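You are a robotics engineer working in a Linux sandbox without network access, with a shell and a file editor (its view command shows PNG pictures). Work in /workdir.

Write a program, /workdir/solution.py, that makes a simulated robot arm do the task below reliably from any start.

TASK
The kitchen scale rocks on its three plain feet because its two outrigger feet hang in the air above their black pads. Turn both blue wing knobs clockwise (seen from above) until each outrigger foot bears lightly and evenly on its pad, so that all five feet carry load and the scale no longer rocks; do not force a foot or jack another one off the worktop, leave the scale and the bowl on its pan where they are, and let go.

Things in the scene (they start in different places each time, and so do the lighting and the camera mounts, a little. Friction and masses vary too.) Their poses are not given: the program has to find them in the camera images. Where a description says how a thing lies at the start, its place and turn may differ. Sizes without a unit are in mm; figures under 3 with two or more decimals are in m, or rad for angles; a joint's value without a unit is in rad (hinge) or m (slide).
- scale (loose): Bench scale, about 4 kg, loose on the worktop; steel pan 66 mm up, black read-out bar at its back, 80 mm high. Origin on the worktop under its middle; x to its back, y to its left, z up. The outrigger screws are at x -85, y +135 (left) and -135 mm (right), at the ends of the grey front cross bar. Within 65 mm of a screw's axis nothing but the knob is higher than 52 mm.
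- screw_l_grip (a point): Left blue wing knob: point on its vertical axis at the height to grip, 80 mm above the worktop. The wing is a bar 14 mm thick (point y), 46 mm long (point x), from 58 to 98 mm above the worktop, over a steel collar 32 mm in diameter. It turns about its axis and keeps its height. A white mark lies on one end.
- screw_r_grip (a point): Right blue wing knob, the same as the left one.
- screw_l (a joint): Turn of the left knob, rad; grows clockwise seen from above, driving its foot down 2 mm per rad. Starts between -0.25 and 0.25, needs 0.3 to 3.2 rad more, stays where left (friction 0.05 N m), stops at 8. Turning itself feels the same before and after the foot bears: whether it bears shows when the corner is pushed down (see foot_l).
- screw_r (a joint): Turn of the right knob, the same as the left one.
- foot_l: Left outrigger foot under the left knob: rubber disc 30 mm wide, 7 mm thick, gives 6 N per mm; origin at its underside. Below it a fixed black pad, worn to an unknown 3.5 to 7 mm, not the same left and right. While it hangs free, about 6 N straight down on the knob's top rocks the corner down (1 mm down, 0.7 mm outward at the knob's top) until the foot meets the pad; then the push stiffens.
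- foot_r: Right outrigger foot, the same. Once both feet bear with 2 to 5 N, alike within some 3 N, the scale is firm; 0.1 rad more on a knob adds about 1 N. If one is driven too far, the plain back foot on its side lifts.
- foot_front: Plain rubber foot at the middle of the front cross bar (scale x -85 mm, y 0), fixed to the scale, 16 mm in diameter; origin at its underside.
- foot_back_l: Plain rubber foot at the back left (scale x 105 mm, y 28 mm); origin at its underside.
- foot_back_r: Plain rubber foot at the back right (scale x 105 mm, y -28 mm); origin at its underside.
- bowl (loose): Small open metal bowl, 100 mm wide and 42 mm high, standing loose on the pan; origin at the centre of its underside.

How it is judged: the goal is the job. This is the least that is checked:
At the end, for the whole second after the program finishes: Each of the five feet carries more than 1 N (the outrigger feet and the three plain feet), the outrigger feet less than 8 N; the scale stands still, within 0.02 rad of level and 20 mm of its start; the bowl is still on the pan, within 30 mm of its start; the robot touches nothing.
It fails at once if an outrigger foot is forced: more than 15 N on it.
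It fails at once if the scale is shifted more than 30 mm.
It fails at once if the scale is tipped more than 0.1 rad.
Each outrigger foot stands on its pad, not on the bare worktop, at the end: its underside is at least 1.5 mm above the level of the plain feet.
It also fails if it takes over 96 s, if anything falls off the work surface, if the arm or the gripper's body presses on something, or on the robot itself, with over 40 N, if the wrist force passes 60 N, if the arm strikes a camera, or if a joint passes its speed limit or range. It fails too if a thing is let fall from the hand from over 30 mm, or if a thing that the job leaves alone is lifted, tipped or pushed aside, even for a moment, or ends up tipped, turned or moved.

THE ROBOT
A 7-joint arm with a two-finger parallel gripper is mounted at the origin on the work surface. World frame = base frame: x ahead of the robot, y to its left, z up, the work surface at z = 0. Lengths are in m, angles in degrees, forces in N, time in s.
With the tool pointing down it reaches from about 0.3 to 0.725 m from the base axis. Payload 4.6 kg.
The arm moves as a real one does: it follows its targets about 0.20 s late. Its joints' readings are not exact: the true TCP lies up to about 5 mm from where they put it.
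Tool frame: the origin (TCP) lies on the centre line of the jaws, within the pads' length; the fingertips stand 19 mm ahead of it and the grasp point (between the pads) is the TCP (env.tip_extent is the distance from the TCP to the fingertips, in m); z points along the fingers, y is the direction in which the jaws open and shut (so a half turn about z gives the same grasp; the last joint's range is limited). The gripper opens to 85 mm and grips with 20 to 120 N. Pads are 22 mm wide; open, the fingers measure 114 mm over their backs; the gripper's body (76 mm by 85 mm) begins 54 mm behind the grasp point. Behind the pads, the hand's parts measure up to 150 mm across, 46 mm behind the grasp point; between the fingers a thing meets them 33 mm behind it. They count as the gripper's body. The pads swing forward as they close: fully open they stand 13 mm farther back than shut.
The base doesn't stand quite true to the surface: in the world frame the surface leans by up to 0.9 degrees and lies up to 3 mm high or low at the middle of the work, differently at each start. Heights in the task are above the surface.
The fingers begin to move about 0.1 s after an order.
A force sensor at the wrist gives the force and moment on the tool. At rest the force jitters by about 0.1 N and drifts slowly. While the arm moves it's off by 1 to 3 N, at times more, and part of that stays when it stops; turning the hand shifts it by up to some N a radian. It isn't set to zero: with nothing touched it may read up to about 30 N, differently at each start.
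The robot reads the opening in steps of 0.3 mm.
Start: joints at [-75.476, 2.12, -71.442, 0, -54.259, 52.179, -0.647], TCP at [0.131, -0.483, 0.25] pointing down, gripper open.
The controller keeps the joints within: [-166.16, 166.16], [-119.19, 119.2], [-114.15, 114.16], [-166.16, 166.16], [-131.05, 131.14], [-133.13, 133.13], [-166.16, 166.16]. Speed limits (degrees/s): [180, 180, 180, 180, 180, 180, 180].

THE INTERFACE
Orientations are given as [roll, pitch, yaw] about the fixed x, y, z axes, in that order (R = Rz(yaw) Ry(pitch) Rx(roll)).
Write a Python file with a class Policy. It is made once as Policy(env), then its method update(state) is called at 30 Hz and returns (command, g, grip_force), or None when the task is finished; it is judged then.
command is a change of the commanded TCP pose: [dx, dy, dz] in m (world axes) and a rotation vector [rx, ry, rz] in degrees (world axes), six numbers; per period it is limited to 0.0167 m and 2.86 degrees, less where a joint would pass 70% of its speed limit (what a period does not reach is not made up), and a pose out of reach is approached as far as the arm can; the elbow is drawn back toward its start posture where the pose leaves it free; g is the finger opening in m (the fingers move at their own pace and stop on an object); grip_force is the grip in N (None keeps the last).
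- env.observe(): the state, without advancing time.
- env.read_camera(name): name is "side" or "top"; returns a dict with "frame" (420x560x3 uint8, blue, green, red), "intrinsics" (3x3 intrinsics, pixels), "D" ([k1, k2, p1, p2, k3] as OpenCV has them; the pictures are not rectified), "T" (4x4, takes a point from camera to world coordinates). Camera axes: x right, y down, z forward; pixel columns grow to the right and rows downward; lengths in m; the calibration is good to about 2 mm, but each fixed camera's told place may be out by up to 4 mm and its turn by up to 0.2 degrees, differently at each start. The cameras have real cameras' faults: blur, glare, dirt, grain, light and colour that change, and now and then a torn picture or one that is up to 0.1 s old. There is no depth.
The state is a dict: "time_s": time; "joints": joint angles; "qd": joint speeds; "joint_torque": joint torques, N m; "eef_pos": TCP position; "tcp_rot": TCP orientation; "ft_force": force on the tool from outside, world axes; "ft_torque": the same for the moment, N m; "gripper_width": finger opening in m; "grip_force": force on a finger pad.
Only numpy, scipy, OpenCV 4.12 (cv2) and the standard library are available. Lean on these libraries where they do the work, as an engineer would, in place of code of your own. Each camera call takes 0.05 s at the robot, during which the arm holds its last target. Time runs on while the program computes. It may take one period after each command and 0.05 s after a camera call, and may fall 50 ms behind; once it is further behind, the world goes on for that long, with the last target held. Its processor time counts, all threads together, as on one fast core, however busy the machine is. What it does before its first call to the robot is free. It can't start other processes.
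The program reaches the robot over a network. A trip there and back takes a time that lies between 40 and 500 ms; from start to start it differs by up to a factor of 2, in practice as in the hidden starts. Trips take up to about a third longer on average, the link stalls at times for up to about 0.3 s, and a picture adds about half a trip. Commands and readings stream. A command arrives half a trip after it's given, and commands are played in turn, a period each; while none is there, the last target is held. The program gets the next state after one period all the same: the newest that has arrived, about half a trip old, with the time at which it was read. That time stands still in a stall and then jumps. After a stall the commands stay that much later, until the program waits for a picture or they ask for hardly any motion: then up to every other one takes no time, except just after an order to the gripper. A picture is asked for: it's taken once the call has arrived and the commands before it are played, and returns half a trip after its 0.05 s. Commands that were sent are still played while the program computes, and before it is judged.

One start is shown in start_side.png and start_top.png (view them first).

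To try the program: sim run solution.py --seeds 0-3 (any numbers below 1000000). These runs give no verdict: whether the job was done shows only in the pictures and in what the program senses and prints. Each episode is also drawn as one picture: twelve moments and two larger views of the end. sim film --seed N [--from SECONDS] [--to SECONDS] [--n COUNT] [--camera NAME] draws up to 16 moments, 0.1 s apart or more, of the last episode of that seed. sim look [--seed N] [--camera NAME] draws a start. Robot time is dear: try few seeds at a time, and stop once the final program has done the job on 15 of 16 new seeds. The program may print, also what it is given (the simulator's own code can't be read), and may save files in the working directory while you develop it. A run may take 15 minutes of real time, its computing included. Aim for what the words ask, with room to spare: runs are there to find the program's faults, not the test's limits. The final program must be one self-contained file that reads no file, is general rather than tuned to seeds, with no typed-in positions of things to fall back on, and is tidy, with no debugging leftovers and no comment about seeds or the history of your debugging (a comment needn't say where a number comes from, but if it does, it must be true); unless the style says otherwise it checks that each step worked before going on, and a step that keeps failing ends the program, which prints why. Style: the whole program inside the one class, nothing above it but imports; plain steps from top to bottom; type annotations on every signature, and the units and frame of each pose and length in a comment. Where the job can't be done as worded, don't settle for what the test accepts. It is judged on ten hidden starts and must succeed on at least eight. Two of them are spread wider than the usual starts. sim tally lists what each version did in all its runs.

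View /workdir/start_side.png

View /workdir/start_top.png

```bash
cd /workdir; ls -la; sim --help; sim run --help; sim look --help; sim film --help; nproc; python3 -c "import cv2,scipy,sys;print(cv2.__version__,scipy.__version__,sys.version)"; python3 -c "import matplotlib"
```

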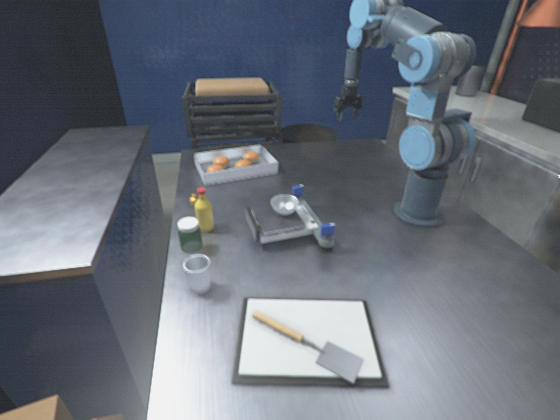

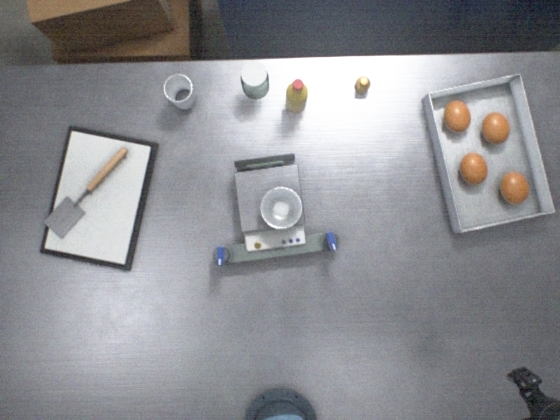

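```text
total 700
drwxr-xr-x  3 agent agent   4096 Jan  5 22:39 .
drwxr-xr-x 23 root  root    4096 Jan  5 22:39 ..
drwxr-xr-x  2 agent agent   4096 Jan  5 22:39 pics
-rw-r--r--  1 agent agent 362832 Jan  1  1970 start_side.png
-rw-r--r--  1 agent agent 339610 Jan  1  1970 start_top.png
usage: sim [-h] {run,look,film,tally} ...

positional arguments:
  {run,look,film,tally}

options:
  -h, --help            show this help message and exit
usage: sim run [-h] [--seeds SEEDS] [--film] program

positional arguments:
  program

options:
  -h, --help     show this help message and exit
  --seeds SEEDS
  --film
usage: sim look [-h] [--seed SEED] [--camera CAMERA]

options:
  -h, --help       show this help message and exit
  --seed SEED
  --camera CAMERA
usage: sim film [-h] [--seed SEED] [--from START] [--to STOP] [--n N]
                [--camera CAMERA]

options:
  -h, --help       show this help message and exit
  --seed SEED
  --from START
  --to STOP
  --n N
  --camera CAMERA
4
4.12.0 1.16.1 3.13.15 (main, Aug  5 2026, 12:25:43) [GCC 15.3.0]
Traceback (most recent call last):
  File "<string>", line 1, in <module>
    import matplotlib
ModuleNotFoundError: No module named 'matplotlib'
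```

```bash
cd /workdir; for s in 1 2 3; do sim look --seed $s; done; sim look --seed 4 --camera top; ls -la pics; sim tally
```

```text
picture: /workdir/pics/look_1.png
picture: /workdir/pics/look_2.png
picture: /workdir/pics/look_3.png
picture: /workdir/pics/look_4.png
total 1228
drwxr-xr-x 2 agent agent   4096 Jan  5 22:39 .
drwxr-xr-x 3 agent agent   4096 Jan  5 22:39 ..
-rw-r--r-- 1 agent agent 318135 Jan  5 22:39 look_1.png
-rw-r--r-- 1 agent agent 315518 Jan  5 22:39 look_2.png
-rw-r--r-- 1 agent agent 386168 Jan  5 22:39 look_3.png
-rw-r--r-- 1 agent agent 219014 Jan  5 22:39 look_4.png
no runs yet
```

View /workdir/pics/look_1.png

View /workdir/pics/look_2.png

View /workdir/pics/look_3.png

View /workdir/pics/look_4.png

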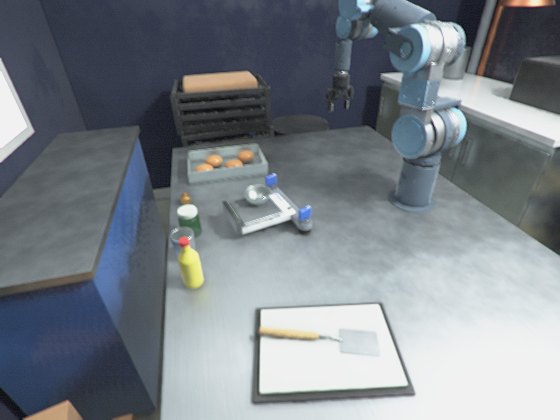

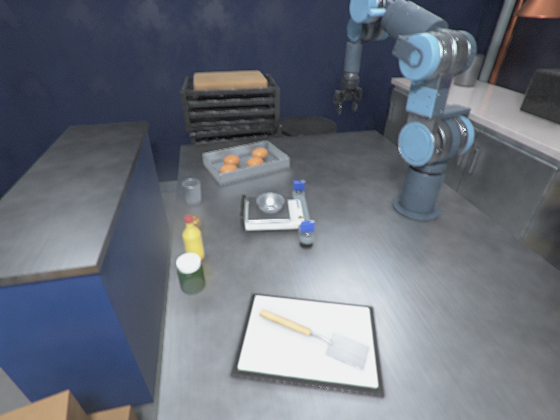

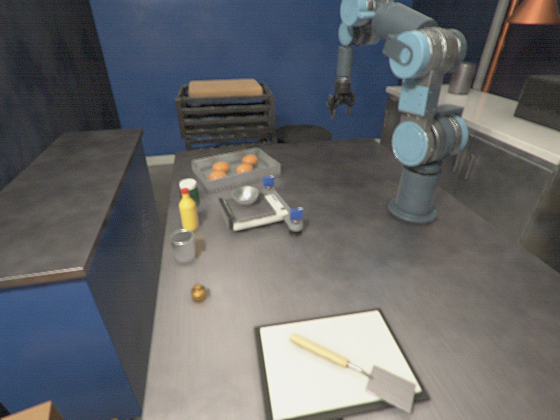

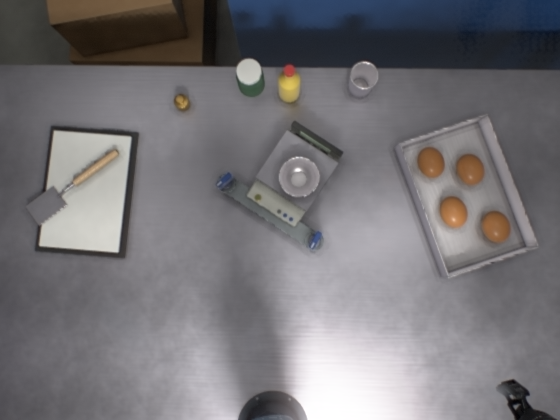

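```bash
cd /workdir; mkdir -p dev data; cat > dev/grab.py <<'E'
import numpy as np, pickle, time, os
class Policy:
    def __init__(s, env):
        s.env=env; s.n=0; s.st=[]
        s.fr={'top':[], 'side':[]}
        t=[env.observe()['time_s']]
        for i in range(3):
            for c in s.fr:
                s.fr[c].append(env.read_camera(c)); t.append(env.observe()['time_s'])
        print(np.round(t,2), env.tip_extent, [a for a in dir(env) if a[0]!='_'])
    def update(s, st):
        s.st.append(st); s.n+=1
        if s.n>10:
            pickle.dump((s.fr,s.st),open('/workdir/data/grab_%d.pkl'%time.time_ns(),'wb'))
            print({k:np.round(v,3) for k,v in st.items() if k in('tcp_rot','ft_force','ft_torque','gripper_width','eef_pos')})
            return None
        return np.zeros(6),0.085,None
E
time sim run dev/grab.py --seeds 0-9; ls data
```

```text
seed 0: ran (2.58 s)
  peaks (forces smoothed over 0.04 s; joint_speed as a share of its limit): {'wrist_N': 0.04, 'joint_speed': 0.0}
  printed:
    [0.   0.12 0.26 0.44 0.57 0.72 0.88] 0.019 ['Unreachable', 'observe', 'read_camera', 'tip_extent']
    {'eef_pos': array([ 0.131, -0.483,  0.25 ]), 'tcp_rot': array([-1.79997e+02,  1.30000e-02, -7.48290e+01]), 'ft_force': array([ 2.551,  4.915, -8.28 ]), 'ft_torque': array([ 0.163, -0.008,  0.052]), 'gripper_width': np.float64(0.085)}
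seed 1: ran (2.73 s)
  peaks (forces smoothed over 0.04 s; joint_speed as a share of its limit): {'wrist_N': 0.03, 'joint_speed': 0.0}
  printed:
    [0.   0.12 0.29 0.48 0.64 0.83 1.  ] 0.019 ['Unreachable', 'observe', 'read_camera', 'tip_extent']
    {'eef_pos': array([ 0.131, -0.483,  0.25 ]), 'tcp_rot': array([-1.79997e+02,  3.00000e-03, -7.48300e+01]), 'ft_force': array([ 0.581, -4.488, -2.077]), 'ft_torque': array([ 0.018, -0.006,  0.018]), 'gripper_width': np.float64(0.085)}
seed 2: ran (2.6 s)
  peaks (forces smoothed over 0.04 s; joint_speed as a share of its limit): {'wrist_N': 0.04, 'joint_speed': 0.0}
  printed:
    [0.   0.22 0.37 0.5  0.62 0.77 0.9 ] 0.019 ['Unreachable', 'observe', 'read_camera', 'tip_extent']
    {'eef_pos': array([ 0.131, -0.482,  0.25 ]), 'tcp_rot': array([-1.79997e+02,  1.20000e-02, -7.48290e+01]), 'ft_force': array([-0.273, -1.78 , -7.099]), 'ft_torque': array([ 0.026, -0.104,  0.028]), 'gripper_width': np.float64(0.085)}
seed 3: ran (2.43 s)
  peaks (forces smoothed over 0.04 s; joint_speed as a share of its limit): {'wrist_N': 0.08, 'joint_speed': 0.0}
  printed:
    [0.   0.1  0.22 0.35 0.48 0.61 0.73] 0.019 ['Unreachable', 'observe', 'read_camera', 'tip_extent']
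    {'eef_pos': array([ 0.131, -0.482,  0.25 ]), 'tcp_rot': array([-1.79997e+02,  1.20000e-02, -7.48290e+01]), 'ft_force': array([2.281, 0.092, 0.125]), 'ft_torque': array([ 0.003, -0.029,  0.021]), 'gripper_width': np.float64(0.085)}
seed 4: ran (2.8 s)
  peaks (forces smoothed over 0.04 s; joint_speed as a share of its limit): {'wrist_N': 0.07, 'joint_speed': 0.0}
  printed:
    [0.   0.13 0.32 0.48 0.68 0.86 1.02] 0.019 ['Unreachable', 'observe', 'read_camera', 'tip_extent']
    {'eef_pos': array([ 0.131, -0.482,  0.25 ]), 'tcp_rot': array([-1.79997e+02,  3.00000e-02, -7.48290e+01]), 'ft_force': array([-5.814, -0.57 , -1.851]), 'ft_torque': array([-0.028,  0.16 ,  0.053]), 'gripper_width': np.float64(0.085)}
seed 5: ran (2.91 s)
  peaks (forces smoothed over 0.04 s; joint_speed as a share of its limit): {'wrist_N': 0.04, 'joint_speed': 0.0}
  printed:
    [0.   0.12 0.48 0.67 0.83 1.02 1.18] 0.019 ['Unreachable', 'observe', 'read_camera', 'tip_extent']
    {'eef_pos': array([ 0.131, -0.482,  0.25 ]), 'tcp_rot': array([-1.79996e+02,  2.90000e-02, -7.48290e+01]), 'ft_force': array([ 1.119, -5.748, -1.144]), 'ft_torque': array([-0.393, -0.036, -0.189]), 'gripper_width': np.float64(0.085)}
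seed 6: ran (2.72 s)
  peaks (forces smoothed over 0.04 s; joint_speed as a share of its limit): {'wrist_N': 0.03, 'joint_speed': 0.0}
  printed:
    [0.   0.11 0.28 0.41 0.54 0.68 0.82] 0.019 ['Unreachable', 'observe', 'read_camera', 'tip_extent']
    {'eef_pos': array([ 0.131, -0.482,  0.25 ]), 'tcp_rot': array([-1.79996e+02,  4.00000e-02, -7.48290e+01]), 'ft_force': array([-2.534,  6.55 ,  0.673]), 'ft_torque': array([ 0.206,  0.1  , -0.178]), 'gripper_width': np.float64(0.085)}
seed 7: ran (2.94 s)
  peaks (forces smoothed over 0.04 s; joint_speed as a share of its limit): {'wrist_N': 0.04, 'joint_speed': 0.0}
  printed:
    [0.   0.13 0.32 0.52 0.7  0.88 1.07] 0.019 ['Unreachable', 'observe', 'read_camera', 'tip_extent']
    {'eef_pos': array([ 0.131, -0.482,  0.25 ]), 'tcp_rot': array([-1.79996e+02,  2.20000e-02, -7.48290e+01]), 'ft_force': array([ 1.299, -4.605,  0.35 ]), 'ft_torque': array([-0.103, -0.039, -0.042]), 'gripper_width': np.float64(0.085)}
seed 8: ran (2.48 s)
  peaks (forces smoothed over 0.04 s; joint_speed as a share of its limit): {'wrist_N': 0.06, 'joint_speed': 0.0}
  printed:
    [0.   0.12 0.25 0.38 0.52 0.64 0.78] 0.019 ['Unreachable', 'observe', 'read_camera', 'tip_extent']
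    {'eef_pos': array([ 0.131, -0.483,  0.25 ]), 'tcp_rot': array([-1.79997e+02,  3.00000e-03, -7.48290e+01]), 'ft_force': array([-0.2  ,  0.123,  4.096]), 'ft_torque': array([ 0.071, -0.012,  0.005]), 'gripper_width': np.float64(0.085)}
seed 9: ran (2.59 s)
  peaks (forces smoothed over 0.04 s; joint_speed as a share of its limit): {'wrist_N': 0.03, 'joint_speed': 0.0}
  printed:
    [0.   0.12 0.25 0.41 0.55 0.7  0.88] 0.019 ['Unreachable', 'observe', 'read_camera', 'tip_extent']
    {'eef_pos': array([ 0.131, -0.482,  0.25 ]), 'tcp_rot': array([-1.79997e+02,  1.20000e-02, -7.48300e+01]), 'ft_force': array([-2.551, -1.775, -3.557]), 'ft_torque': array([-0.052,  0.025,  0.03 ]), 'gripper_width': np.float64(0.085)}
seed 0 drawn, picture: /workdir/pics/film_10_0.png
seed 1 drawn, picture: /workdir/pics/film_10_1.png
seed 2 drawn, picture: /workdir/pics/film_10_2.png
seed 3 drawn, picture: /workdir/pics/film_10_3.png
seed 4 drawn, picture: /workdir/pics/film_10_4.png
seed 5 drawn, picture: /workdir/pics/film_10_5.png
seed 6 drawn, picture: /workdir/pics/film_10_6.png
seed 7 drawn, picture: /workdir/pics/film_10_7.png
seed 8 drawn, picture: /workdir/pics/film_10_8.png
seed 9 drawn, picture: /workdir/pics/film_10_9.png
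10 run
grab_1799191013713053074.pkl
grab_1799191013785913346.pkl
grab_1799191014064120585.pkl
grab_1799191014425907024.pkl
grab_1799191017921476634.pkl
grab_1799191019053173364.pkl
grab_1799191019168869596.pkl
grab_1799191020389348839.pkl
grab_1799191022469226657.pkl
grab_1799191023178116424.pkl

real	0m18.905s
user	0m0.029s
sys	0m0.000s
```

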